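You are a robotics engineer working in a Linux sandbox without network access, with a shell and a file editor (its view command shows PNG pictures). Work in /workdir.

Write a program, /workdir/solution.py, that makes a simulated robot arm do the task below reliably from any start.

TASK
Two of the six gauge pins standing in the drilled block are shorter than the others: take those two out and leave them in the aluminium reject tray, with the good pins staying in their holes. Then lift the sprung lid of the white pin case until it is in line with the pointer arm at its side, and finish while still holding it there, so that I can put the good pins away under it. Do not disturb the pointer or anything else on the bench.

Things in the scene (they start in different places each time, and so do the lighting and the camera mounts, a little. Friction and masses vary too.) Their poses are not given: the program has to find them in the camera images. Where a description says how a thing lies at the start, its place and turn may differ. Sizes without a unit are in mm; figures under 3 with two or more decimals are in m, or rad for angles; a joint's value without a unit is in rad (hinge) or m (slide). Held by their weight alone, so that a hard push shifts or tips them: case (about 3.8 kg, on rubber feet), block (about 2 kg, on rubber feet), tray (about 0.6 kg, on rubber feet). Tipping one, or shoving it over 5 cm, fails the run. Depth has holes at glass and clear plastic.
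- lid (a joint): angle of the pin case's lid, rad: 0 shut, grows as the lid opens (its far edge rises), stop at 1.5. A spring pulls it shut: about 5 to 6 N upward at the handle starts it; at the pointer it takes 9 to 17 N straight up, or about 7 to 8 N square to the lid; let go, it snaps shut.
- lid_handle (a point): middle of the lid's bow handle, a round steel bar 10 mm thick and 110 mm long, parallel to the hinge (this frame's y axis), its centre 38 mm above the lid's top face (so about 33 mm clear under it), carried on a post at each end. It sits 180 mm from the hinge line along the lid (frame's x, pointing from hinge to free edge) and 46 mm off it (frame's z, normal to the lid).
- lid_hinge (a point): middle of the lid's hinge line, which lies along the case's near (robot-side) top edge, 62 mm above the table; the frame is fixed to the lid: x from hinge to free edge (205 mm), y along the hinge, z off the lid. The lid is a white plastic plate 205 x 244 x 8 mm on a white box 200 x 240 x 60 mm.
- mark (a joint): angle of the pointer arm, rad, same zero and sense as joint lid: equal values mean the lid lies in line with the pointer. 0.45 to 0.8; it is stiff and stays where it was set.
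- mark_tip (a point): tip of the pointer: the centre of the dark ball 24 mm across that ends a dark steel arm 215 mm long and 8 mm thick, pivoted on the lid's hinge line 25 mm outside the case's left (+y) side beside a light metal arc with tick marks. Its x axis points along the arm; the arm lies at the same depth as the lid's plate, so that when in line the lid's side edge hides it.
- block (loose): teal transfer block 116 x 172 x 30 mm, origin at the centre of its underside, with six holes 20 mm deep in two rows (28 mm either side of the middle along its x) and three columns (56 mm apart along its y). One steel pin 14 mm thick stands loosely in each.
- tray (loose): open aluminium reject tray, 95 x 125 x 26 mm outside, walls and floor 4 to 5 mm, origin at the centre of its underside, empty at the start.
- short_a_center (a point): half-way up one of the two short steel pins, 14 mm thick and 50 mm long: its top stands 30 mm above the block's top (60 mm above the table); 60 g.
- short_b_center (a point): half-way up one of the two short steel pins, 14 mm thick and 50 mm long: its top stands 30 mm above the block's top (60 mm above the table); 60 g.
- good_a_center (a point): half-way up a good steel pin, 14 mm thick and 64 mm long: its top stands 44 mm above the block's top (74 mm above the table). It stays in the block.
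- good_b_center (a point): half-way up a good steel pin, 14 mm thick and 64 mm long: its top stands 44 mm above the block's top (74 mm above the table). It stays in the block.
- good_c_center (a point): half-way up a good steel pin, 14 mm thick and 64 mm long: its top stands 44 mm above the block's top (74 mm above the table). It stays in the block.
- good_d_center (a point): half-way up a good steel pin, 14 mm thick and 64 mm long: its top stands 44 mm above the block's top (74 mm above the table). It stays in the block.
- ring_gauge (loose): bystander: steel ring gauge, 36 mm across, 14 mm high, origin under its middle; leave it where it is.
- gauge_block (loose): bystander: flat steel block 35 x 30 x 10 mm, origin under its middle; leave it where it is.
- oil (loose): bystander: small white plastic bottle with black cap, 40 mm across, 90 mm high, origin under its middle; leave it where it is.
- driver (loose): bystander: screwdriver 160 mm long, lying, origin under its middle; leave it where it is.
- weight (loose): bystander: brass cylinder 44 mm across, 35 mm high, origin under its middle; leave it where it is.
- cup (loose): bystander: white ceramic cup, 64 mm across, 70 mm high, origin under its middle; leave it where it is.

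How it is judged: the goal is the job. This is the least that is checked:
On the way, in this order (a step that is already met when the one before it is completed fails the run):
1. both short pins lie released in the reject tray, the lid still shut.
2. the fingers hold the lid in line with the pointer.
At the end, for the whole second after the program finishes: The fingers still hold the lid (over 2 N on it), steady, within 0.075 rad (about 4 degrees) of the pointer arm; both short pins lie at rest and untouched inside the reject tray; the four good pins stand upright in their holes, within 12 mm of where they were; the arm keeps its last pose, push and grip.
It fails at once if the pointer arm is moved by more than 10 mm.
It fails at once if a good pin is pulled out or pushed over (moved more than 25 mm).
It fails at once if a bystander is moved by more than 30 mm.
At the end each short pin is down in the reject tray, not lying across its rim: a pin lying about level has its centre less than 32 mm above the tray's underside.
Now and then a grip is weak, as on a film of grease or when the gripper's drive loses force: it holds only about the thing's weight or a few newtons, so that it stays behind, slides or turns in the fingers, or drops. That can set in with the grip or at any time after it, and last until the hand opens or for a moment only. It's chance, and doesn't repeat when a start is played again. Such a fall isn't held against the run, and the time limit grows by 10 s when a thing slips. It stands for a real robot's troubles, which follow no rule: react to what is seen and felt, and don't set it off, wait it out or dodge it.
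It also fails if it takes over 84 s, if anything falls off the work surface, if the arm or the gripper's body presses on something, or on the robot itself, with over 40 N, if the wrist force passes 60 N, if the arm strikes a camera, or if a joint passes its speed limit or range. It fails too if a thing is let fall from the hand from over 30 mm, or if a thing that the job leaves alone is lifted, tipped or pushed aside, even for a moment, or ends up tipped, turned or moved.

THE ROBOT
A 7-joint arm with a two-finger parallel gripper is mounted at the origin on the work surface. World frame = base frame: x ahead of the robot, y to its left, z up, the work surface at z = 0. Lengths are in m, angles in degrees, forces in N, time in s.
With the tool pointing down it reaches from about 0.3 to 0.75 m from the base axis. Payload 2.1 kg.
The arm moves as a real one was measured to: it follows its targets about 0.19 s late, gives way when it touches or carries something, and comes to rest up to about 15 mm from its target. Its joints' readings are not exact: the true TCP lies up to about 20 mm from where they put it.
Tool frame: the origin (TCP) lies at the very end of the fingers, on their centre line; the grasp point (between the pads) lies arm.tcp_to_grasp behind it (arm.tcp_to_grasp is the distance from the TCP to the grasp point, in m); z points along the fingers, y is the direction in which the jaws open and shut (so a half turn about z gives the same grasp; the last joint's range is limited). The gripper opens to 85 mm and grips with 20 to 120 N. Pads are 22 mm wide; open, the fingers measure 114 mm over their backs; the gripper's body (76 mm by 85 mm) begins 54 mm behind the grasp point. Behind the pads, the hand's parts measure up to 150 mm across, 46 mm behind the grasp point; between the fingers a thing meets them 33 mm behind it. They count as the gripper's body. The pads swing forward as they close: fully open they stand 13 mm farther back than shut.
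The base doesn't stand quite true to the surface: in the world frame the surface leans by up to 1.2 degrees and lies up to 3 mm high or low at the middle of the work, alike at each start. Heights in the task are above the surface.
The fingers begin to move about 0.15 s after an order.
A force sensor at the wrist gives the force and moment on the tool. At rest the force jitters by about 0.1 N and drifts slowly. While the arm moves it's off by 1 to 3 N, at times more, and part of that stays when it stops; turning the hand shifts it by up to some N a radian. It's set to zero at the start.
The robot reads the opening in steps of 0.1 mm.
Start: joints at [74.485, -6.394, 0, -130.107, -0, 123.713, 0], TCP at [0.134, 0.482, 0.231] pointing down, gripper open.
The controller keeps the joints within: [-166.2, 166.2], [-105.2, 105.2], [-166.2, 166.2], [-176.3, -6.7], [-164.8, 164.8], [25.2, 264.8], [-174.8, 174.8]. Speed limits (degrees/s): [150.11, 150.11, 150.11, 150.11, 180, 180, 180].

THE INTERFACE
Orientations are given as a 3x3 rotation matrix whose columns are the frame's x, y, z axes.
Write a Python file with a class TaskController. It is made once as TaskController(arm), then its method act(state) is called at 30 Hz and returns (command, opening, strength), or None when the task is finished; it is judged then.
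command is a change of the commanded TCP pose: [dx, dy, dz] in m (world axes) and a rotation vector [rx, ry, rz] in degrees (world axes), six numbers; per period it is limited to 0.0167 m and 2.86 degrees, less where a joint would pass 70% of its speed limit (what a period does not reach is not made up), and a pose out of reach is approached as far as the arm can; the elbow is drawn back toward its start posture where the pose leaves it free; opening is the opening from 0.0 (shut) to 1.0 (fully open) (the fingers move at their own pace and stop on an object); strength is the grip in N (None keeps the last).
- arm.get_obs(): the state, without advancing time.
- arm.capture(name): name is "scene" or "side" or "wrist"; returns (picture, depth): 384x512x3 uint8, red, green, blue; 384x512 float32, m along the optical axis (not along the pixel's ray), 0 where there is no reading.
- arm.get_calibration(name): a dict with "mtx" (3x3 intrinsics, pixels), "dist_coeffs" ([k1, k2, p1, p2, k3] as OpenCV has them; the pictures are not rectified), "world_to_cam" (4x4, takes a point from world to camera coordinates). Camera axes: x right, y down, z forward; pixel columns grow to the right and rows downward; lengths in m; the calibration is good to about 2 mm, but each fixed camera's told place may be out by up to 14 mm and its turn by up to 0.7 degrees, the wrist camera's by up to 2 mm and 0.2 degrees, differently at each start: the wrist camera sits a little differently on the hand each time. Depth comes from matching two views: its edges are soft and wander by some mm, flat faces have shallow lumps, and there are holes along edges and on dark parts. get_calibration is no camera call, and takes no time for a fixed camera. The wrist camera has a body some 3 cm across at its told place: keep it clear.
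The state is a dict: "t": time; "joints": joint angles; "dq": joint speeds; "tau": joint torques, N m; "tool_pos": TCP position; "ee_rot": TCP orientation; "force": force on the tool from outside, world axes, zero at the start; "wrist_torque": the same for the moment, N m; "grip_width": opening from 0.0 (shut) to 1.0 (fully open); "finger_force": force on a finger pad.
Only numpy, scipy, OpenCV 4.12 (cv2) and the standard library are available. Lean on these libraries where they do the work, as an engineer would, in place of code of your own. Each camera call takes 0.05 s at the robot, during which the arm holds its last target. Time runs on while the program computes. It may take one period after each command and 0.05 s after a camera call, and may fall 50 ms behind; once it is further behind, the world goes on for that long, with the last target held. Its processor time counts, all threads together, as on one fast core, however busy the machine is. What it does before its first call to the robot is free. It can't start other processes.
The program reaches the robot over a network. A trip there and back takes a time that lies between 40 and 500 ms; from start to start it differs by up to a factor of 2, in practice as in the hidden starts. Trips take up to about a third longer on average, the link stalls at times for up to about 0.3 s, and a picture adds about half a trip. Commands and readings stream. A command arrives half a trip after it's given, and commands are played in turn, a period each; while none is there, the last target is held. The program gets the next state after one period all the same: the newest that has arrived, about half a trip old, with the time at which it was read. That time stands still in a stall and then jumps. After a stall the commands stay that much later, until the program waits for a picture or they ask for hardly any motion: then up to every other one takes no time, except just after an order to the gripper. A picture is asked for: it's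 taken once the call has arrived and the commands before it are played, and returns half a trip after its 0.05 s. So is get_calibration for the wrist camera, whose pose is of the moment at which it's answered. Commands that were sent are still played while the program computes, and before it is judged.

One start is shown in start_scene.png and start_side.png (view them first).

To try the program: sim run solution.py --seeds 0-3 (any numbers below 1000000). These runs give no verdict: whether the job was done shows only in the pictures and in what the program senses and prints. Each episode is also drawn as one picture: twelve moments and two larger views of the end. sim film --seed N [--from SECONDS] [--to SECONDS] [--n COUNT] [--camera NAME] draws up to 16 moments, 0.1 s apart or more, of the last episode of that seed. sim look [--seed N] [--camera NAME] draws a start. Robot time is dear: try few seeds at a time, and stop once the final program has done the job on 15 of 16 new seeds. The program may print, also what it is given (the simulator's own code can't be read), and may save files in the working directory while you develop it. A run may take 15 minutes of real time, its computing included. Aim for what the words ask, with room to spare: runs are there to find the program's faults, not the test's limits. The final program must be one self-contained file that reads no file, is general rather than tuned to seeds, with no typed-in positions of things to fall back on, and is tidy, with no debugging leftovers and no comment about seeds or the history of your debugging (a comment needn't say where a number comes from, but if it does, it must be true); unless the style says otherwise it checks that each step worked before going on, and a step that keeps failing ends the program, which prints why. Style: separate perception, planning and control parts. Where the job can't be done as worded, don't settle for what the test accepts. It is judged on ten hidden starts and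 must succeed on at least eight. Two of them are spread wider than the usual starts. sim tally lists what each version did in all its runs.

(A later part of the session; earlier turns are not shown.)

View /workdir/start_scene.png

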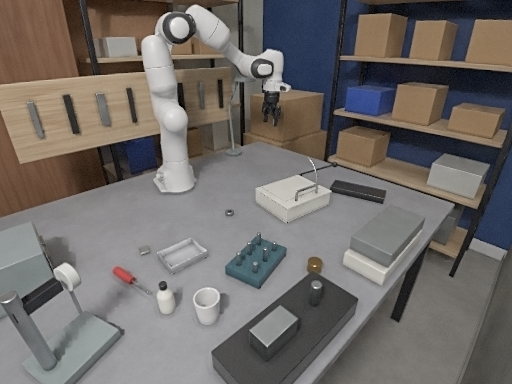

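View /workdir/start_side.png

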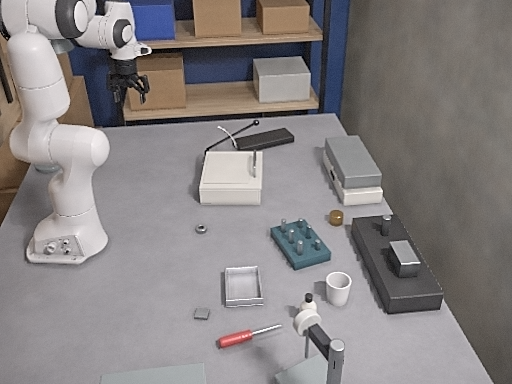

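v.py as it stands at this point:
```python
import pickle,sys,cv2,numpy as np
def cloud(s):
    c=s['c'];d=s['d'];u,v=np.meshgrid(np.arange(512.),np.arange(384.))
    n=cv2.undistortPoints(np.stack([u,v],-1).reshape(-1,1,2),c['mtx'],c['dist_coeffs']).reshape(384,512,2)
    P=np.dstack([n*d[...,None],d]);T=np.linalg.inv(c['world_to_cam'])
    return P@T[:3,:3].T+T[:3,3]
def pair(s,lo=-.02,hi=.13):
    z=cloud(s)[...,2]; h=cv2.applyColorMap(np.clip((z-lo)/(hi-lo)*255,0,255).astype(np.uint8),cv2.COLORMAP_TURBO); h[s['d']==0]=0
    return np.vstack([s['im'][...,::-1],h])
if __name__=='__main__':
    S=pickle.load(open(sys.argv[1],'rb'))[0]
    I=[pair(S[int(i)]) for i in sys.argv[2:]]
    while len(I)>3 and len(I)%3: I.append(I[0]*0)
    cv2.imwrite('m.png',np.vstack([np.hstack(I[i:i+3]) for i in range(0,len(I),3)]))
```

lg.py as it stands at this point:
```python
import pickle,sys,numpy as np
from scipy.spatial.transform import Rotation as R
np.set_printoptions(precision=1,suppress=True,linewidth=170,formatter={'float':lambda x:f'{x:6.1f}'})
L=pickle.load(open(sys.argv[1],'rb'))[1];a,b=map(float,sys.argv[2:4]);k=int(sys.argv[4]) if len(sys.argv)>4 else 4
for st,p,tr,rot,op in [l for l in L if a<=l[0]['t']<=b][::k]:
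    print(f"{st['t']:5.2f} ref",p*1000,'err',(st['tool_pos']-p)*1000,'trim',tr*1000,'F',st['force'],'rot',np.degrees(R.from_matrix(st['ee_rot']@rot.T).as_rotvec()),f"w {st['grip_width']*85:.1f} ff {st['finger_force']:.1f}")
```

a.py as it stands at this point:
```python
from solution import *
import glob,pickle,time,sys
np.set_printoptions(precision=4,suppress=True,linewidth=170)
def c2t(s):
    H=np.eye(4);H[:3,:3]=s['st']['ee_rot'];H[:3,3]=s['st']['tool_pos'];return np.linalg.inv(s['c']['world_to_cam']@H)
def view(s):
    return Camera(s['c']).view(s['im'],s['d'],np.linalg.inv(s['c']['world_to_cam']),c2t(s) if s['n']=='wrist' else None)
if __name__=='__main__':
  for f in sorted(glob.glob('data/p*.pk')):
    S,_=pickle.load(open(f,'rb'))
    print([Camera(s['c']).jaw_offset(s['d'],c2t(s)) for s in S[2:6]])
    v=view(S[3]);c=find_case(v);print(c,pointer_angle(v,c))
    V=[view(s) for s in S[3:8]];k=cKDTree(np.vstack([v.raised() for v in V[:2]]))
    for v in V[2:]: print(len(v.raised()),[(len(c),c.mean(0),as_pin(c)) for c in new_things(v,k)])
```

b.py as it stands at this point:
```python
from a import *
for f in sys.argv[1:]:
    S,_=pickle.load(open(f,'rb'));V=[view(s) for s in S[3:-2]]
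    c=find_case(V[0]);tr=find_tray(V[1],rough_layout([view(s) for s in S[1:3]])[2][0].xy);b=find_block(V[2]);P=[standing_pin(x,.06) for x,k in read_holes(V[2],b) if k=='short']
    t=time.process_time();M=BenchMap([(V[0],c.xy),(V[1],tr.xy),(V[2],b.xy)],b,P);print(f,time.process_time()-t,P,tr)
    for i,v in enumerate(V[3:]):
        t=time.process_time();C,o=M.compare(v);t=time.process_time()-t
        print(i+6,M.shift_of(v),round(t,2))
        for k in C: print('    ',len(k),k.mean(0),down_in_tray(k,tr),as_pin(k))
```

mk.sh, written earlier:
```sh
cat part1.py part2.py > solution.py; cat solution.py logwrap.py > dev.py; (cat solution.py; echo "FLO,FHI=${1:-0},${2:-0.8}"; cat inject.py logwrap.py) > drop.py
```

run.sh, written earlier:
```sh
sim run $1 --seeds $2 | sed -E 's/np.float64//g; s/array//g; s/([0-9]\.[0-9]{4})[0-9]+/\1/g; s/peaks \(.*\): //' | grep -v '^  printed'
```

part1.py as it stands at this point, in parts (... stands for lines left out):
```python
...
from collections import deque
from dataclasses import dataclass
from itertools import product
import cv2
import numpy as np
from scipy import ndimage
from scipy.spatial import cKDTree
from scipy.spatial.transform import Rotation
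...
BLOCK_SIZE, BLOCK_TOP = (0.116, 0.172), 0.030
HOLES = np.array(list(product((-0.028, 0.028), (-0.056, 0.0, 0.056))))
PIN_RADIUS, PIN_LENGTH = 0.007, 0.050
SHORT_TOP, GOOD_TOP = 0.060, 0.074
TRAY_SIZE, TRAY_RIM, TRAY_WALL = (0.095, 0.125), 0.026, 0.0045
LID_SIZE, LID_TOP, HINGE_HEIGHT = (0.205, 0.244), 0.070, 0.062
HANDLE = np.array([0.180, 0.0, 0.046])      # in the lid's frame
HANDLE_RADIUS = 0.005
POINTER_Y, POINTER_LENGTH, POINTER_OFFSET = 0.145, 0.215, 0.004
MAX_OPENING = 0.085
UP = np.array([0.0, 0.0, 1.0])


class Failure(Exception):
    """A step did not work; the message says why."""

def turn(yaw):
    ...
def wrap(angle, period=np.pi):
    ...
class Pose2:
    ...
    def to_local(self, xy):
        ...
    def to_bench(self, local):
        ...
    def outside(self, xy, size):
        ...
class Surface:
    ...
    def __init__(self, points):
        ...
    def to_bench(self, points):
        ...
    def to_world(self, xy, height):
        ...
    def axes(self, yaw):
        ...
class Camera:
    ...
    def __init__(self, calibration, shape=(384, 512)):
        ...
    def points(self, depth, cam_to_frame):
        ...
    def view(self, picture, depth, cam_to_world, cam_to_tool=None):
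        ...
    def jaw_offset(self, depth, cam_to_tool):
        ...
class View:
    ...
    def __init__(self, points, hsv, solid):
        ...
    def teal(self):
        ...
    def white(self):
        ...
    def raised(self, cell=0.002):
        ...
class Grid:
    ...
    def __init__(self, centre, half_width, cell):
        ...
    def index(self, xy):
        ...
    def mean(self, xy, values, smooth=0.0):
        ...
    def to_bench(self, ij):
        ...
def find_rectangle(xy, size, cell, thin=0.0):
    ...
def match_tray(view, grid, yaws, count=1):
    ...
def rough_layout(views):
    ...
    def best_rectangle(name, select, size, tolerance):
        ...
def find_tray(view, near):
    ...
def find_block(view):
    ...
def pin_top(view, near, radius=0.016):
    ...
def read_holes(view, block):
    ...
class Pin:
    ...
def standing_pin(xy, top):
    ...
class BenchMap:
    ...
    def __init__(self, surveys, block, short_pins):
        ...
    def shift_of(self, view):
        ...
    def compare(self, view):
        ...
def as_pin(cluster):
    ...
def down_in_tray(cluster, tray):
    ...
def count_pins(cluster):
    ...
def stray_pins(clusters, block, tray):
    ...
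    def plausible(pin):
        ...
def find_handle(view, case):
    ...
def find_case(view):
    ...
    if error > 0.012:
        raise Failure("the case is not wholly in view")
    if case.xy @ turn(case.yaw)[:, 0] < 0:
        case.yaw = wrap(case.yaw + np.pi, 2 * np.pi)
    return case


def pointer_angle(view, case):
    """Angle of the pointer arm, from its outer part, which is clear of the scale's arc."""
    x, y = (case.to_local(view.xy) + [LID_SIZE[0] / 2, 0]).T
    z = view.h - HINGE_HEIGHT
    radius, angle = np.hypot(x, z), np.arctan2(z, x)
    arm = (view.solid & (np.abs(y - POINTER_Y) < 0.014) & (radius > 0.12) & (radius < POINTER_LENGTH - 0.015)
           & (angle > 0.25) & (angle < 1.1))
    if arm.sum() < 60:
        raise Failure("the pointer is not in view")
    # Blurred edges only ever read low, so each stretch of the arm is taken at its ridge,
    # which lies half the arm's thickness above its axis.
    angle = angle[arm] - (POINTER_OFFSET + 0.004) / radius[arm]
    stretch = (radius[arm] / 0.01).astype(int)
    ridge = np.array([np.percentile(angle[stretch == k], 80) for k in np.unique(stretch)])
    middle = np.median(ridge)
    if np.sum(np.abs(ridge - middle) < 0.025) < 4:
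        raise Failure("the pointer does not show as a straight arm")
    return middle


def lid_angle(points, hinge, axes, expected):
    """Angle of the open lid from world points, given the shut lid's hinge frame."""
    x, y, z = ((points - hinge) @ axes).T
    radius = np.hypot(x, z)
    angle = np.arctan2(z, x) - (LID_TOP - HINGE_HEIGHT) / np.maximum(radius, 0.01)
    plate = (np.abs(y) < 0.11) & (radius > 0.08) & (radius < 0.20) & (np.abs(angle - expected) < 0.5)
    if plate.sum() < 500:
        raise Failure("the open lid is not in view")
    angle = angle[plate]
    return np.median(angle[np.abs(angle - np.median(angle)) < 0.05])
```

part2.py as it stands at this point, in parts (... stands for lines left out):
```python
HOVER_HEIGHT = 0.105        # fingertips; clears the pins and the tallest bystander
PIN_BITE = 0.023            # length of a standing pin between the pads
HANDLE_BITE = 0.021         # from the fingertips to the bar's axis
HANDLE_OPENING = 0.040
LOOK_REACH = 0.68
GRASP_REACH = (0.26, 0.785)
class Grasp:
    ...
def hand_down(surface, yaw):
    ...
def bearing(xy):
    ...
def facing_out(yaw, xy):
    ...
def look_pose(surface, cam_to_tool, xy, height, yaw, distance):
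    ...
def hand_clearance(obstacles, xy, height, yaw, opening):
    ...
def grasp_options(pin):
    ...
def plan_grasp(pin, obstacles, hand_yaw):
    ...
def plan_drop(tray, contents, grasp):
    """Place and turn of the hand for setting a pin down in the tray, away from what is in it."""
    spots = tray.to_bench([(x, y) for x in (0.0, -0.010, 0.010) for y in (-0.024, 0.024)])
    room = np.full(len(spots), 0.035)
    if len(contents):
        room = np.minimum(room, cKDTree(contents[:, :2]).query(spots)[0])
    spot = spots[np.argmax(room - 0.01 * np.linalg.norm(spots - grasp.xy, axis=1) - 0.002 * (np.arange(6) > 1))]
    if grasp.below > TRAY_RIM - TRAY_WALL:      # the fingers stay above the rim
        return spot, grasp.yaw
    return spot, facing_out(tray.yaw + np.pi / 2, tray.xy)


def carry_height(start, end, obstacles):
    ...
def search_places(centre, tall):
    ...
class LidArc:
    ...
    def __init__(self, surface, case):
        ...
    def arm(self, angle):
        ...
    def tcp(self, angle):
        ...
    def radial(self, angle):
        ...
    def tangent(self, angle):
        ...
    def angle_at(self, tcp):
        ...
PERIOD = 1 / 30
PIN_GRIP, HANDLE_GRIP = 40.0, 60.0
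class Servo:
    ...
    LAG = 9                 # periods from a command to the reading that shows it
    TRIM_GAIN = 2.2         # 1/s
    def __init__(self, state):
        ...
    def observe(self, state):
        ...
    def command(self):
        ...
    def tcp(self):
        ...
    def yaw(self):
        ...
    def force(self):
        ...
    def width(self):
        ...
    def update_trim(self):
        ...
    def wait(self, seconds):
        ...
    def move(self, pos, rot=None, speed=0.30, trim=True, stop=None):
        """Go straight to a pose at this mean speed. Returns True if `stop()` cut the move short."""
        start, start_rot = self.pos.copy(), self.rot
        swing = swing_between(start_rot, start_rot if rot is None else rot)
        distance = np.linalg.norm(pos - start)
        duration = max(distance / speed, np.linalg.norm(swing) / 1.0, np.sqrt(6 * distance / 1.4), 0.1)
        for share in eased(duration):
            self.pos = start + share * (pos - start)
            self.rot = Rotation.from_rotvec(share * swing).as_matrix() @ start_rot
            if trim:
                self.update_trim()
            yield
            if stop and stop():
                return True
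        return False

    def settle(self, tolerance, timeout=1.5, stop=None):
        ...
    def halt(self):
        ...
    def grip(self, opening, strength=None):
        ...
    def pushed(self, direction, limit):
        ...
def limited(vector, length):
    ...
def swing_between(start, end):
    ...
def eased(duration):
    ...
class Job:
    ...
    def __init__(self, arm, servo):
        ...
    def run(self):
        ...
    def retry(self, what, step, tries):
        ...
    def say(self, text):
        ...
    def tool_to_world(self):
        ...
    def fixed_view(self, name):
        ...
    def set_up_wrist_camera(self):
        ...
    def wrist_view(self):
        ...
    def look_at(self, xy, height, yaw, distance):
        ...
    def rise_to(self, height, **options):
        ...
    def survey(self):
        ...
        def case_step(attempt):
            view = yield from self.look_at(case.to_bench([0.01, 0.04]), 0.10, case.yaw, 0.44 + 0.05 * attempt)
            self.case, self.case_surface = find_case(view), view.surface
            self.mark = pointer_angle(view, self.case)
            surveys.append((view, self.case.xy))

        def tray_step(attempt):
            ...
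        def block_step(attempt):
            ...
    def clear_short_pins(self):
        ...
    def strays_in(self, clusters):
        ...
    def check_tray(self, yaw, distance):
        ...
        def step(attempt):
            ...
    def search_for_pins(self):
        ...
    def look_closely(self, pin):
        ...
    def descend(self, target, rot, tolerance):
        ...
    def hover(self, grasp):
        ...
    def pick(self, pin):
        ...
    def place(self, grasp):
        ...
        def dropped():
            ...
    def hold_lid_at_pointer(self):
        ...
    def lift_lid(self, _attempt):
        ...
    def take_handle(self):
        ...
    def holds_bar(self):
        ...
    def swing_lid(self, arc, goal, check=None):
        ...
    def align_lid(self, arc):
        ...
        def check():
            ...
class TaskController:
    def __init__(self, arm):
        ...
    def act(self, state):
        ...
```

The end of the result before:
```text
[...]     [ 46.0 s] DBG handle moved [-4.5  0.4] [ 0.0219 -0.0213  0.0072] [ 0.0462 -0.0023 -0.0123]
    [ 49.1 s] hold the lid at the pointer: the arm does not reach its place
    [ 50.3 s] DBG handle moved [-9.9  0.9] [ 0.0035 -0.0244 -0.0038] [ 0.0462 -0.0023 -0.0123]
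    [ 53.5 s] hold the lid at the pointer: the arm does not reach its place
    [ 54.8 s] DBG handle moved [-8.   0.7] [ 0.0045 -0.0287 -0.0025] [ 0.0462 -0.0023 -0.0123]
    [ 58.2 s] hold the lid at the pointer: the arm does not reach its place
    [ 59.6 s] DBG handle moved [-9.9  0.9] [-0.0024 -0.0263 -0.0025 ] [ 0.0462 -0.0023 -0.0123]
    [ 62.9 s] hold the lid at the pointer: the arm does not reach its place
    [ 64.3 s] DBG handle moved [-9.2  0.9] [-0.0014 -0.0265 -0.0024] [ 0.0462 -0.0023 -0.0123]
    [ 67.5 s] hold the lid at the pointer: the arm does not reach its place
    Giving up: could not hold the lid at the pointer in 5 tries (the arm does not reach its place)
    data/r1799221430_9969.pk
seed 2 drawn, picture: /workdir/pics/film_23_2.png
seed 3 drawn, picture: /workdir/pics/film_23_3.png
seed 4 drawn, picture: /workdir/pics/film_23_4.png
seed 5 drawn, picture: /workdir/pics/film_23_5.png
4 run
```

```bash
cd /workdir; python3 - <<'E'
from v import *
I=[pair(pickle.load(open(f'data/{f}.pk','rb'))[0][i],0,.25) for f,i in [('r1799221429_9964',3),('r1799221429_9965',3),('r1799221429_9967',3),('r1799221430_9969',-8),('r1799221430_9969',-7),('r1799221430_9969',-9)]]
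cv2.imwrite('m.png',np.vstack([np.hstack(I[:3]),np.hstack(I[3:])]))
L=pickle.load(open('data/r1799221430_9969.pk','rb'))[1]
for l in L:
    if 38<l[0]['t']<50 and int(l[0]['t']*30)%10==0: print(round(l[0]['t'],1),l[0]['joints'].round(),l[0]['dq'].round())
E
python3 lg.py data/r1799221430_9969.pk 42 50 8;
```

View /workdir/m.png

```text
38.0 [ -25.    4.   -3. -146.   -1.  152.   67.] [-1.  4.  1.  1.  0.  3. -0.]
38.3 [ -25.    6.   -3. -146.   -0.  154.   67.] [-1.  7.  1.  0.  0.  7. -0.]
38.7 [ -25.    8.   -3. -146.   -0.  156.   67.] [-1.  8.  1.  1.  0.  8.  0.]
39.0 [ -26.   11.   -2. -145.   -0.  159.   67.] [-1.  8.  1.  1.  0.  6. -0.]
39.3 [ -26.   13.   -2. -145.   -0.  160.   67.] [-1.  5.  1.  1. -0.  3. -0.]
39.7 [ -26.   14.   -2. -145.   -0.  161.   67.] [-0.  0.  0.  0. -0.  0.  0.]
40.0 [ -26.   14.   -2. -145.   -0.  161.   67.] [-0. -0.  0.  0.  0.  0.  0.]
40.3 [ -26.   14.   -2. -145.   -0.  161.   67.] [-0. -0.  0. -0.  0.  0. -0.]
40.7 [ -26.   12.   -2. -144.   -0.  160.   67.] [ -0. -20.   0.   0.   0. -21.  -0.]
41.0 [ -26.    3.   -2. -144.   -0.  150.   67.] [ -0. -26.   0.   0.  -0. -23.  -0.]
41.3 [ -27.   -2.   -2. -144.   -0.  145.   67.] [ -0. -15.   0.   2.   0. -20.  -0.]
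41.7 [ -27.   -8.   -2. -143.   -0.  139.   67.] [ -0. -11.   0.   0.  -0.  -8.  -0.]
42.4 [ -27.   -9.   -1. -143.   -0.  138.   67.] [-0. -0.  0. -0.  0. -0. -0.]
42.7 [ -27.   -9.   -0. -143.   -0.  138.   72.] [-0. -0.  8. -0. -0. -1. 33.]
43.0 [ -27.   -9.    4. -143.   -0.  138.   88.] [ 2. -0. 14.  0.  1. -1. 67.]
43.4 [ -25.   -9.    9. -143.    1.  138.  115.] [ 7.  0. 17.  2.  2. -1. 92.]
43.7 [ -23.   -9.   14. -142.    1.  137.  148.] [  9.   4.  16.   7.   0.  -2. 106.]
44.0 [ -32.   -7.   30. -139.    3.  136.  172.] [-85.  -0.  92.   7.  18.  -1.  20.]
44.4 [ -64.  -11.   64. -136.   16.  135.  174.] [-100.  -34.  101.   17.   78.  -20.    0.]
44.7 [ -84.  -31.   81. -129.   48.  117.  174.] [-26. -73.   5.  13.  86. -73.   2.]
45.0 [ -93.  -56.   76. -125.   72.   89.  174.] [-33. -72. -36.   8.  68. -94.   0.]
45.4 [-103.  -77.   69. -124.   86.   71.  174.] [ -4. -56.  26.  -1.   8.  10.   0.]
45.7 [-101.  -94.   79. -126.   89.   79.  175.] [ -1. -39.  -6. -12.  19. -16.   4.]
46.0 [-107. -102.   69. -131.   90.   67.  174.] [-18.  -4. -39.   2.  -0. -36.   0.]
46.4 [-109. -102.   62. -129.   90.   62.  174.] [-0. -0.  1.  3.  0. -3. -0.]
46.7 [-109. -103.   65. -129.   90.   62.  174.] [-0. -4.  9.  2. -0.  0. -0.]
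47.0 [-109. -104.   65. -129.   90.   62.  174.] [ 0.  0. -3.  0.  0.  0.  0.]
47.4 [-108. -104.   66. -129.   90.   62.  174.] [ 2. -0.  5.  0. -0.  4. -0.]
47.7 [-108. -104.   67. -129.   90.   63.  174.] [ 1. -0. -0. -1.  0.  1. -0.]
48.0 [-108. -104.   67. -129.   90.   63.  174.] [ 0. -0. -0. -0.  0.  0.  0.]
48.4 [-108. -104.   67. -129.   90.   63.  174.] [ 0. -0. -0. -0. -0. -0. -0.]
48.7 [-108. -104.   67. -129.   90.   63.  174.] [-0. -0.  0. -0.  0. -0. -0.]
49.0 [-108. -104.   67. -129.   90.   63.  174.] [-0. -0.  0.  0.  0. -0.  0.]
49.4 [-108. -104.   67. -129.   90.   63.  174.] [-0.  0. -3.  0. -1.  0.  0.]
49.7 [-108. -103.   63. -129.   88.   63.  174.] [-2.  5. -8. -0. -0. -0. -0.]
42.22 ref [ 416.0 -223.1  176.1] err [   0.3   -0.5   -1.9] trim [  -6.6    3.5   -1.5] F [   0.3   -1.0    0.1] rot [  -0.5   -1.3    0.8] w 85.0 ff 0.0
42.48 ref [ 421.4 -210.2  176.1] err [  -5.1  -13.0   -2.0] trim [  -6.9    3.5   -0.4] F [   0.0   -1.3   -0.4] rot [  -0.8   -1.1    6.0] w 74.0 ff 0.0
42.75 ref [ 432.9 -182.5  176.2] err [ -11.9  -29.8   -2.4] trim [  -7.1    3.5    0.9] F [   0.3   -1.0    0.7] rot [  -1.2   -0.9   12.5] w 40.1 ff 0.0
43.02 ref [ 449.2 -143.4  176.2] err [ -17.5  -43.5   -2.9] trim [  -7.4    3.7    2.4] F [   1.0   -0.4    0.1] rot [  -1.6   -0.5   17.9] w 40.0 ff 0.0
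43.28 ref [ 469.0  -96.0  176.3] err [ -22.7  -50.6   -2.9] trim [  -7.5    3.7    3.2] F [  -0.1   -1.2   -0.1] rot [  -1.9   -0.5   21.9] w 40.0 ff 0.0
43.55 ref [ 490.9  -43.4  176.4] err [ -28.2  -54.5    0.4] trim [  -7.5    3.7    3.2] F [   0.6   -1.0   -0.4] rot [  -2.2   -0.7   24.5] w 40.0 ff 0.0
43.82 ref [ 513.7   11.1  176.5] err [ -32.2  -56.3    4.9] trim [  -7.5    3.7    3.2] F [  -0.4    0.1    0.5] rot [  -2.6   -1.1   26.2] w 40.0 ff 0.0
44.08 ref [ 536.0   64.5  176.6] err [ -40.5  -76.0    5.0] trim [  -7.5    3.7    3.2] F [  -0.4   -0.7    0.1] rot [  -2.9   -1.2   38.9] w 40.0 ff 0.0
44.35 ref [ 556.4  113.5  176.7] err [ -44.9 -109.2   16.0] trim [  -7.5    3.7    3.2] F [  -0.8   -1.7   -0.3] rot [  -1.5   -3.3   51.6] w 40.0 ff 0.0
44.62 ref [ 573.7  155.0  176.7] err [ -53.7 -100.3   33.7] trim [  -7.5    3.7    3.2] F [   0.8   -0.7    1.4] rot [   4.5   -5.4   54.7] w 40.0 ff 0.0
44.88 ref [ 586.6  185.8  176.8] err [ -70.0  -94.9   43.2] trim [  -7.5    3.7    3.2] F [  -0.5    0.6   -0.0] rot [  12.3   -8.1   56.4] w 40.0 ff 0.0
45.15 ref [ 593.6  202.7  176.8] err [ -67.7 -111.9   95.2] trim [   4.2   -1.1  -33.5] F [  -0.8   -0.8    2.0] rot [  18.3  -16.4   55.5] w 40.0 ff 0.0
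45.42 ref [ 594.6  205.0  176.8] err [ -60.5 -146.8   47.9] trim [   6.2   -2.0  -69.7] F [   1.7   -1.9    2.2] rot [  10.3  -10.8   54.1] w 40.0 ff 0.0
45.68 ref [ 594.6  205.0  176.8] err [ -69.0 -179.3  -47.0] trim [  19.0   37.2  -56.2] F [   1.5   -0.0   -3.1] rot [  -0.3   -0.1   54.6] w 40.0 ff 0.0
45.95 ref [ 594.6  205.0  176.8] err [ -95.9 -231.0  -14.9] trim [  27.3   64.2   -5.8] F [  -1.9   -2.1   -0.3] rot [  -1.3   -1.0   47.2] w 40.0 ff 0.0
46.36 ref [ 594.8  206.7  157.0] err [ -93.5 -218.5   66.4] trim [  27.2   63.6  -10.6] F [  -0.2   -0.8    0.1] rot [   0.2   -5.1   47.6] w 40.0 ff 0.0
46.62 ref [ 594.9  207.8  145.0] err [ -98.6 -219.8   57.1] trim [  28.6   63.9    1.1] F [   0.1   -0.4   -0.6] rot [   2.2   -2.9   47.5] w 40.0 ff 0.0
46.89 ref [ 594.9  207.8  145.0] err [-100.2 -220.8   46.3] trim [  29.2   63.6    1.1] F [   0.0   -0.5   -0.3] rot [   2.5   -1.5   47.5] w 40.0 ff 0.0
47.16 ref [ 594.9  207.8  145.0] err [ -98.9 -219.9   49.3] trim [  28.4   62.9  -11.6] F [  -0.3   -0.5    0.4] rot [   2.2   -1.7   47.7] w 40.0 ff 0.0
47.42 ref [ 594.9  207.8  145.0] err [ -99.6 -221.4   40.6] trim [  28.3   62.8  -12.2] F [  -0.1    0.0    0.0] rot [   2.2   -0.9   47.7] w 40.0 ff 0.0
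47.69 ref [ 594.9  207.8  145.0] err [ -99.9 -221.5   38.7] trim [  28.4   63.0  -11.2] F [  -0.3   -0.3    0.4] rot [   2.1   -0.8   47.8] w 40.0 ff 0.0
47.96 ref [ 594.9  207.8  145.0] err [ -99.8 -222.0   39.2] trim [  28.4   63.0  -11.1] F [  -0.4   -0.4    0.2] rot [   1.8   -0.9   47.8] w 40.0 ff 0.0
48.23 ref [ 594.9  207.8  145.0] err [ -99.9 -222.0   39.2] trim [  28.4   63.0  -11.1] F [  -0.3   -0.3    0.0] rot [   1.8   -1.0   47.8] w 40.0 ff 0.0
48.49 ref [ 594.9  207.8  145.0] err [-100.0 -222.1   39.2] trim [  28.4   63.0  -11.1] F [  -0.3   -0.5    0.1] rot [   1.8   -1.0   47.8] w 40.0 ff 0.0
48.76 ref [ 594.9  207.8  145.0] err [-100.0 -222.1   39.2] trim [  28.4   63.0  -11.1] F [  -0.3   -0.3    0.2] rot [   1.8   -1.0   47.8] w 40.0 ff 0.0
49.02 ref [ 594.9  207.8  145.0] err [-100.0 -222.1   39.2] trim [  28.4   63.0  -11.1] F [  -0.4   -0.5    0.1] rot [   1.8   -1.0   47.8] w 40.0 ff 0.0
49.29 ref [ 594.3  208.3  170.3] err [ -99.4 -222.6   13.9] trim [  28.4   63.0  -11.1] F [  -0.3   -0.4   -0.1] rot [   1.8   -1.0   47.8] w 40.0 ff 0.0
49.56 ref [ 594.6  205.0  176.8] err [ -99.6 -220.6   23.3] trim [  28.4   63.9   -2.9] F [  -0.5   -0.4   -0.0] rot [  -1.3   -0.6   47.7] w 40.0 ff 0.0
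49.83 ref [ 594.6  205.0  176.8] err [ -96.8 -221.1   42.1] trim [  45.9   52.6    5.1] F [  -0.2   -0.4    0.7] rot [  -1.9   -2.3   47.4] w 40.0 ff 0.0
```

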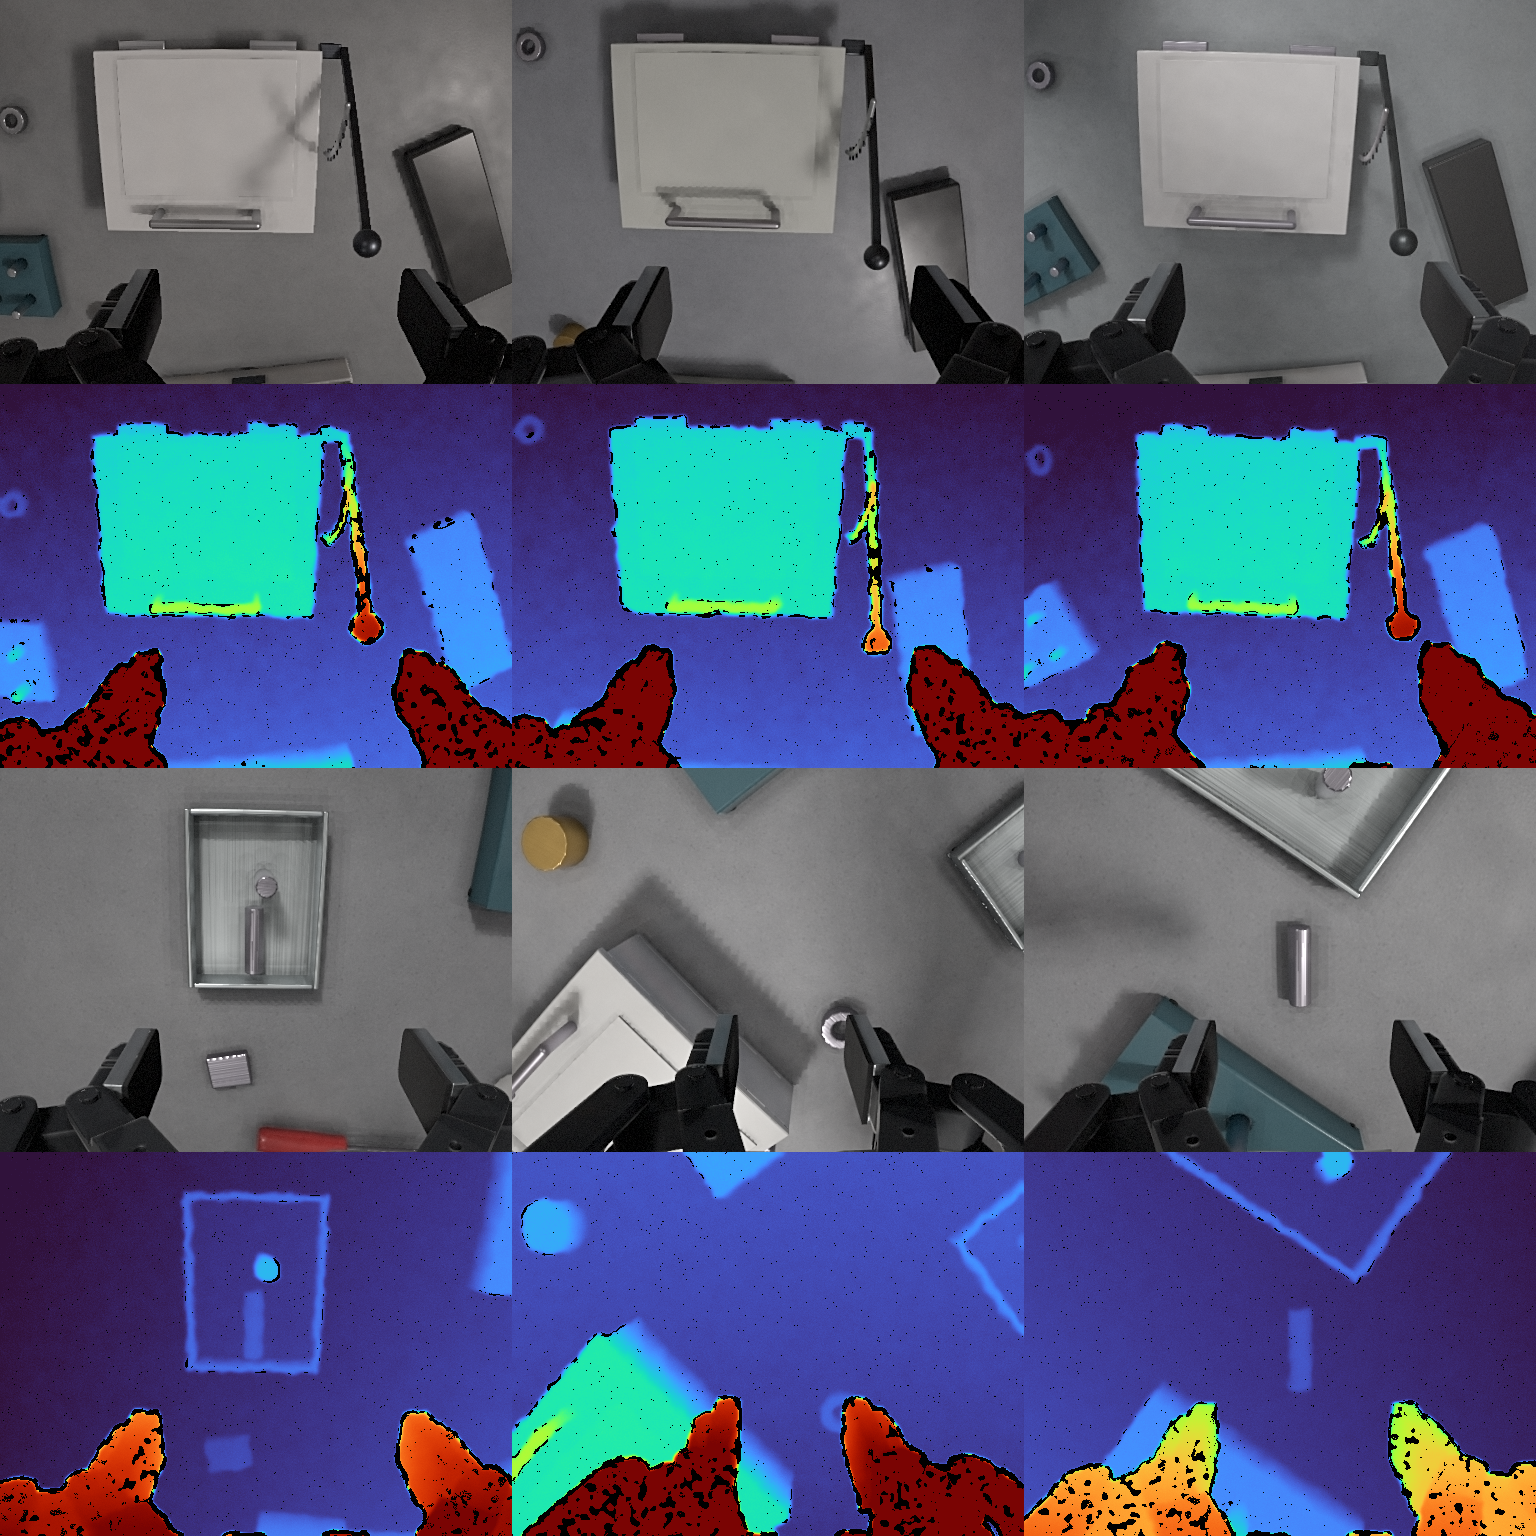

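```bash
cd /workdir; cat > b.py <<'E'
from a import *
for f in sorted(glob.glob('data/r*.pk')):
    S,_=pickle.load(open(f,'rb'))
    for s in S[3:6]:
        v=view(s)
        try: c=find_case(v)
        except Failure: continue
        x,y=(c.to_local(v.xy)+[.1025,0]).T; z=v.h-.062; r=np.hypot(x,z);a=np.arctan2(z,x)
        sl=(abs(y-.145)<.014)&(a>.25)&(a<1.1)
        out=[]
        for r0 in np.arange(.04,.2,.02):
            m=sl&(r>r0)&(r<r0+.02); out.append(np.percentile(a[m]-.008/r[m],90) if m.sum()>8 else np.nan)
        m=sl&(abs(r-.215)<.009); d2=(r-.215)**2+(y-.145)**2; m&=d2<.009**2
        ball=np.percentile(a[m]-(.004+np.sqrt(.012**2-d2[m]))/.215,[50,70,85])
        # colour: darkest disc along the circle
        g=cv2.cvtColor(s['im'],cv2.COLOR_RGB2GRAY).astype(np.float32);best=[]
        A=v.surface.axes(c.yaw);H=v.surface.to_world(c.to_bench([-.1025,0]),.062);W=s['c']['world_to_cam']
        for th in np.arange(.35,.95,.004):
          for yy in np.arange(.139,.152,.001):
            p=H+A@[.215*np.cos(th)-.004*np.sin(th),yy,.215*np.sin(th)+.004*np.cos(th)];pc=W[:3,:3]@p+W[:3,3]
            uv=cv2.projectPoints(pc[None],np.zeros(3),np.zeros(3),s['c']['mtx'],s['c']['dist_coeffs'])[0].ravel();R=421*.012/pc[2]
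            t=np.linspace(0,6.28,40);q=lambda k:ndimage.map_coordinates(g,[uv[1]+k*np.sin(t),uv[0]+k*np.cos(t)],order=1).mean()
            best.append((q(R+1.5)-q(R-1.5),th,yy))
        print(f[-7:],np.round(out,3),m.sum(),ball.round(3),np.round(max(best),3))
E
OMP_NUM_THREADS=1 python3 b.py
```

```text
4249.pk [0.661 0.734 0.817 0.906 0.684 0.688 0.687 0.69 ] 228 [0.69  0.695 0.698] [61.743  0.646  0.148]
4250.pk [0.662 0.739 0.815 0.937 0.702 0.703 0.706 0.705] 275 [0.704 0.709 0.713] [53.131  0.658  0.148]
6249.pk [0.642 0.694 0.803 0.93  0.676 0.684 0.686 0.686] 228 [0.686 0.691 0.694] [68.304  0.63   0.149]
6250.pk [0.686 0.725 0.824 0.923 0.707 0.707 0.709 0.709] 289 [0.711 0.714 0.716] [52.362  0.686  0.147]
6252.pk [0.735 0.737 0.862 0.912 0.74  0.744 0.744 0.743] 337 [0.741 0.743 0.746] [73.568  0.742  0.145]
9964.pk [0.735 0.739 0.853 0.927 0.738 0.745 0.744 0.742] 363 [0.74  0.743 0.744] [73.827  0.738  0.146]
9964.pk [0.67  0.697 0.795 0.884 0.719 0.726 0.728 0.73 ] 209 [0.727 0.732 0.736] [80.435  0.698  0.146]
9965.pk [0.506 0.725 0.869 0.951 0.506 0.515 0.513 0.514] 258 [0.513 0.518 0.521] [63.14   0.43   0.151]
9965.pk [0.474 0.615 0.84  0.887 0.499 0.51  0.508 0.512] 198 [0.515 0.521 0.525] [91.008  0.43   0.151]
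9965.pk [0.435 0.602 0.812 0.848 0.497 0.491 0.497 0.499] 124 [0.502 0.509 0.517] [82.227  0.406  0.15 ]
9967.pk [0.748 0.764 0.876 0.954 0.76  0.768 0.767 0.768] 285 [0.763 0.768 0.771] [70.461  0.738  0.148]
9967.pk [0.681 0.703 0.807 0.846 0.745 0.75  0.757 0.755] 205 [0.76  0.764 0.767] [75.455  0.706  0.149]
9967.pk [0.694 0.721 0.83  0.889 0.745 0.746 0.757 0.754] 179 [0.76  0.766 0.769] [76.055  0.734  0.148]
9969.pk [0.552 0.644 0.792 0.865 0.581 0.581 0.587 0.593] 254 [0.588 0.592 0.597] [74.778  0.534  0.148]
```

```bash
cd /workdir; python3 - <<'E'
s=open('part1.py').read()
a=s.index("def pointer_angle("); b=s.index("def lid_angle")
s=s[:a]+'''def pointer_angle(view, case):
    """Angle of the pointer, from its ball and from the part of its arm that is clear of the scale."""
    x, y = (case.to_local(view.xy) + [LID_SIZE[0] / 2, 0]).T
    z = view.h - HINGE_HEIGHT
    radius, angle = np.hypot(x, z), np.arctan2(z, x)
    beside = (np.abs(y - POINTER_Y) < 0.014) & (angle > 0.25) & (angle < 1.1)
    # Blurred edges only ever read low, so each stretch is taken near its highest points.
    stretches = [(start, start + 0.02, POINTER_ARM_RADIUS) for start in (0.125, 0.145, 0.165, 0.18)]
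    stretches.append((POINTER_LENGTH - 0.006, POINTER_LENGTH + 0.006, POINTER_BALL_RADIUS))
    readings = []
    for start, end, thickness in stretches:
        part = beside & (radius > start) & (radius < end)
        if part.sum() >= 15:
            readings.append(np.percentile(angle[part] - (POINTER_OFFSET + thickness) / radius[part], 92))
    agreeing = [reading for reading in readings if max(readings) - reading < 0.03]
    if len(agreeing) < 2:
        raise Failure("the pointer does not show as a straight arm")
    return np.mean(agreeing)


'''+s[b:]
s=s.replace("MAX_OPENING = 0.085","POINTER_ARM_RADIUS, POINTER_BALL_RADIUS = 0.004, 0.012\nMAX_OPENING = 0.085")
open('part1.py','w').write(s)
s=open('part2.py').read()
def rep(a,b,n=1):
    global s
    assert s.count(a)>=1,a
    s=s.replace(a,b)
rep("""        swing = swing_between(start_rot, start_rot if rot is None else rot)
""","""        rot = start_rot if rot is None else rot
        # The hand turns about the vertical by way of straight ahead: the last joint cannot go round.
        spin = (bearing(rot[:2, 0]) - self.yaw) * UP
        tilt = swing_between(start_rot, Rotation.from_rotvec(-spin).as_matrix() @ rot)
""")
rep("np.linalg.norm(swing) / 1.0,","np.linalg.norm(spin + tilt) / 1.0,")
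rep("self.rot = Rotation.from_rotvec(share * swing).as_matrix() @ start_rot","self.rot = (Rotation.from_rotvec(share * spin) * Rotation.from_rotvec(share * tilt)).as_matrix() @ start_rot")
rep("""    return spot, facing_out(tray.yaw + np.pi / 2, tray.xy)""","""    yaws = facing_out(tray.yaw + np.pi / 2, tray.xy) + np.array([0, -np.pi, np.pi])
    yaws = yaws[np.abs(yaws - bearing(tray.xy)) < np.radians(115)]
    return spot, yaws[np.argmin(np.abs(yaws - grasp.yaw))]""")
rep("0.10, case.yaw, 0.44 + 0.05 * attempt)","0.10, case.yaw, (0.43, 0.48, 0.40)[attempt])")
open('part2.py','w').write(s)
E
sh mk.sh; cat > b.py <<'E'
from a import *
for f in sorted(glob.glob('data/r*.pk')):
    S,_=pickle.load(open(f,'rb'))
    for s in S[3:6]:
        v=view(s)
        try: c=find_case(v)
        except Failure: continue
        print(f[-7:],round(pointer_angle(v,c),3),end='; ')
E
python3 b.py; sh run.sh drop.py 3-6
```

```text
4249.pk 0.689; 4250.pk 0.705; 6249.pk 0.685; 6250.pk 0.71; 6252.pk 0.744; 9964.pk 0.744; 9964.pk 0.728; 9965.pk 0.514; 9965.pk 0.512; 9965.pk 0.5; 9967.pk 0.767; 9967.pk 0.755; 9967.pk 0.755; 9969.pk 0.588; seed 3: ran (59.22 s, 1.38 s of it while the program computed)
  {'wrist_N': 11.76, 'joint_speed': 0.47}
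    [  8.5 s] found everything; the pointer stands at 0.518 rad
    [ 10.0 s] DBG Pin(centre=([ 0.5991, -0.0962,  0.0355]), yaw=None, slope=0.0) Grasp(xy=([ 0.5991, -0.0962]), height=(0.0375), yaw=(-0.4211), opening=0.036, width=0.014, below=0.0270, clearance=(0.0197))
    [ 12.8 s] DBG carry 0.093
    [ 13.8 s] INJECT drop at 0.53
    [ 18.8 s] 0 pin(s) in the tray
    [ 20.9 s] DBG Pin(centre=([ 0.6691, -0.1346,  0.0355]), yaw=None, slope=0.0) Grasp(xy=([ 0.6691, -0.1346]), height=(0.0375), yaw=(-0.4603), opening=0.036, width=0.014, below=0.0270, clearance=(0.0181))
    [ 24.0 s] DBG carry 0.136
    [ 31.1 s] 1 pin(s) in the tray
    [ 33.2 s] DBG Pin(centre=([ 0.5483, -0.3048,  0.0070]), yaw=(-2.5899), slope=(0.0141)) Grasp(xy=([ 0.5483, -0.3048]), height=(0.0020), yaw=(0.5516), opening=0.034, width=0.014, below=0.002, clearance=(0.0182))
    [ 37.3 s] DBG carry 0.090
    [ 46.0 s] 2 pin(s) in the tray
    [ 50.2 s] DBG handle moved [0.3 0. ] [ 0.0501 -0.0032 -0.0153 ] [ 0.0474  0.0008 -0.0134]
    [ 55.7 s] DBG lid 0.390 kin 0.387 F [-3.1284 -8.4819 -0.7184]
    [ 57.3 s] DBG lid 0.510 kin 0.510 F [-1.5493 -8.8472  -0.9229]
    [ 57.5 s] holding the lid at 0.510 rad
    data/r1799221629_14308.pk
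seed 4: ran (55.53 s, 1.37 s of it while the program computed)
  {'wrist_N': 12.26, 'joint_speed': 0.5}
    [  8.9 s] found everything; the pointer stands at 0.773 rad
    [ 10.3 s] DBG Pin(centre=([ 0.5582, -0.0383,  0.0355]), yaw=None, slope=0.0) Grasp(xy=([ 0.5582, -0.0383]), height=(0.0375), yaw=(-0.3304), opening=0.036, width=0.014, below=0.0270, clearance=(0.0198))
    [ 13.1 s] DBG carry 0.093
    [ 14.1 s] INJECT drop at 0.31
    [ 14.7 s] moving a pin: it slipped out of the fingers
    [ 18.4 s] DBG Pin(centre=([ 0.6102, -0.0204,  0.0355]), yaw=None, slope=0.0) Grasp(xy=([ 0.6102, -0.0204]), height=(0.0375), yaw=(-0.2953), opening=0.036, width=0.014, below=0.0270, clearance=(0.0164))
    [ 21.1 s] DBG carry 0.136
    [ 28.4 s] 1 pin(s) in the tray
    [ 30.7 s] DBG Pin(centre=([ 0.4918, -0.2028,  0.0067]), yaw=(1.5993), slope=(0.0018)) Grasp(xy=([ 0.4918, -0.2028]), height=(0.0017), yaw=(-1.5422), opening=0.034, width=0.014, below=0.002, clearance=(0.0126))
    [ 34.4 s] DBG carry 0.114
    [ 41.6 s] 2 pin(s) in the tray
    [ 45.6 s] DBG handle moved [-0.3  0. ] [ 0.0494 -0.0050 -0.0173] [ 0.0474  0.0002 -0.0156 ]
    [ 52.0 s] DBG lid 0.626 kin 0.625 F [-2.1046  -9.2363 -1.0827]
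    [ 53.6 s] DBG lid 0.760 kin 0.761 F [ 0.1483 -9.9403 -1.6546]
    [ 53.8 s] holding the lid at 0.760 rad
    data/r1799221629_14310.pk
seed 5: ran (76.79 s, 2.03 s of it while the program computed)
  {'wrist_N': 10.38, 'joint_speed': 0.56}
    [  7.8 s] found everything; the pointer stands at 0.594 rad
    [  9.5 s] DBG Pin(centre=([ 0.6389, -0.0819,  0.0351]), yaw=None, slope=0.0) Grasp(xy=([ 0.6389, -0.0819]), height=(0.0371), yaw=(0.6578), opening=0.036, width=0.014, below=0.0270, clearance=(0.0212))
    [ 12.2 s] DBG carry 0.093
    [ 13.1 s] INJECT drop at 0.22
    [ 13.7 s] moving a pin: it slipped out of the fingers
    [ 17.2 s] DBG Pin(centre=([ 0.6952 , -0.0881,  0.0353]), yaw=None, slope=0.0) Grasp(xy=([ 0.6952 , -0.0881]), height=(0.0373), yaw=(-0.9115), opening=0.036, width=0.014, below=0.0270, clearance=(0.0190))
    [ 19.9 s] DBG carry 0.135
    [ 27.1 s] 1 pin(s) in the tray
    [ 29.5 s] DBG Pin(centre=([ 0.5229, -0.1518,  0.0064]), yaw=(-2.6056), slope=(0.0314)) Grasp(xy=([ 0.5229, -0.1518]), height=(0.0014), yaw=(0.5359), opening=0.034, width=0.014, below=0.002, clearance=(0.0280))
    [ 33.2 s] DBG carry 0.115
    [ 40.9 s] 1 pin(s) in the tray
    [ 45.9 s] 1 pin(s) in the tray
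    [ 59.8 s] moving a pin: from close by there is no such pin
    [ 64.9 s] 2 pin(s) in the tray
    [ 67.6 s] DBG handle moved [ 3.2 -0.3] [ 0.0481 -0.0100 -0.0148] [ 0.0459 -0.0024 -0.0123]
    [ 73.3 s] DBG lid 0.452 kin 0.454 F [-3.8427 -8.2771   -2.0779]
    [ 74.9 s] DBG lid 0.584 kin 0.588 F [-2.1453 -8.8960 -2.2733]
    [ 75.1 s] holding the lid at 0.584 rad
    data/r1799221629_14311.pk
seed 6: ran (52.85 s, 1.25 s of it while the program computed)
  {'wrist_N': 10.8, 'joint_speed': 0.48}
    [  8.6 s] found everything; the pointer stands at 0.599 rad
    [  9.9 s] DBG Pin(centre=([ 0.6349, -0.2100,  0.0357]), yaw=None, slope=0.0) Grasp(xy=([ 0.6349, -0.2100]), height=(0.0377), yaw=(-0.8430), opening=0.036, width=0.014, below=0.0270, clearance=(0.0134))
    [ 13.1 s] DBG carry 0.093
    [ 13.8 s] INJECT drop at 0.09
    [ 14.4 s] moving a pin: it slipped out of the fingers
    [ 17.9 s] DBG Pin(centre=([ 0.6895, -0.2210,  0.0357]), yaw=None, slope=0.0) Grasp(xy=([ 0.6895, -0.2210]), height=(0.0377), yaw=(-0.8338), opening=0.036, width=0.014, below=0.0270, clearance=(0.0118))
    [ 20.7 s] DBG carry 0.094
    [ 26.3 s] 1 pin(s) in the tray
    [ 28.4 s] DBG Pin(centre=([ 0.5559, -0.2307,  0.0066]), yaw=(-3.0061), slope=(-0.0036)) Grasp(xy=([ 0.5559, -0.2307]), height=(0.0016), yaw=(0.1354), opening=0.034, width=0.014, below=0.002, clearance=(0.0166))
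    [ 32.0 s] DBG carry 0.090
    [ 39.8 s] 2 pin(s) in the tray
    [ 43.7 s] DBG handle moved [ 2.6 -0.2] [ 0.0504 -0.0094 -0.0170] [ 0.0466 -0.0036 -0.0156]
    [ 49.4 s] DBG lid 0.459 kin 0.448 F [-4.1439 -9.6259 -1.5066]
    [ 51.0 s] DBG lid 0.591 kin 0.583 F [-2.0890 -9.9774 -1.7560]
    [ 51.2 s] holding the lid at 0.591 rad
    data/r1799221629_14312.pk
seed 3 drawn, picture: /workdir/pics/film_27_3.png
seed 4 drawn, picture: /workdir/pics/film_27_4.png
seed 5 drawn, picture: /workdir/pics/film_27_5.png
seed 6 drawn, picture: /workdir/pics/film_27_6.png
4 run
```

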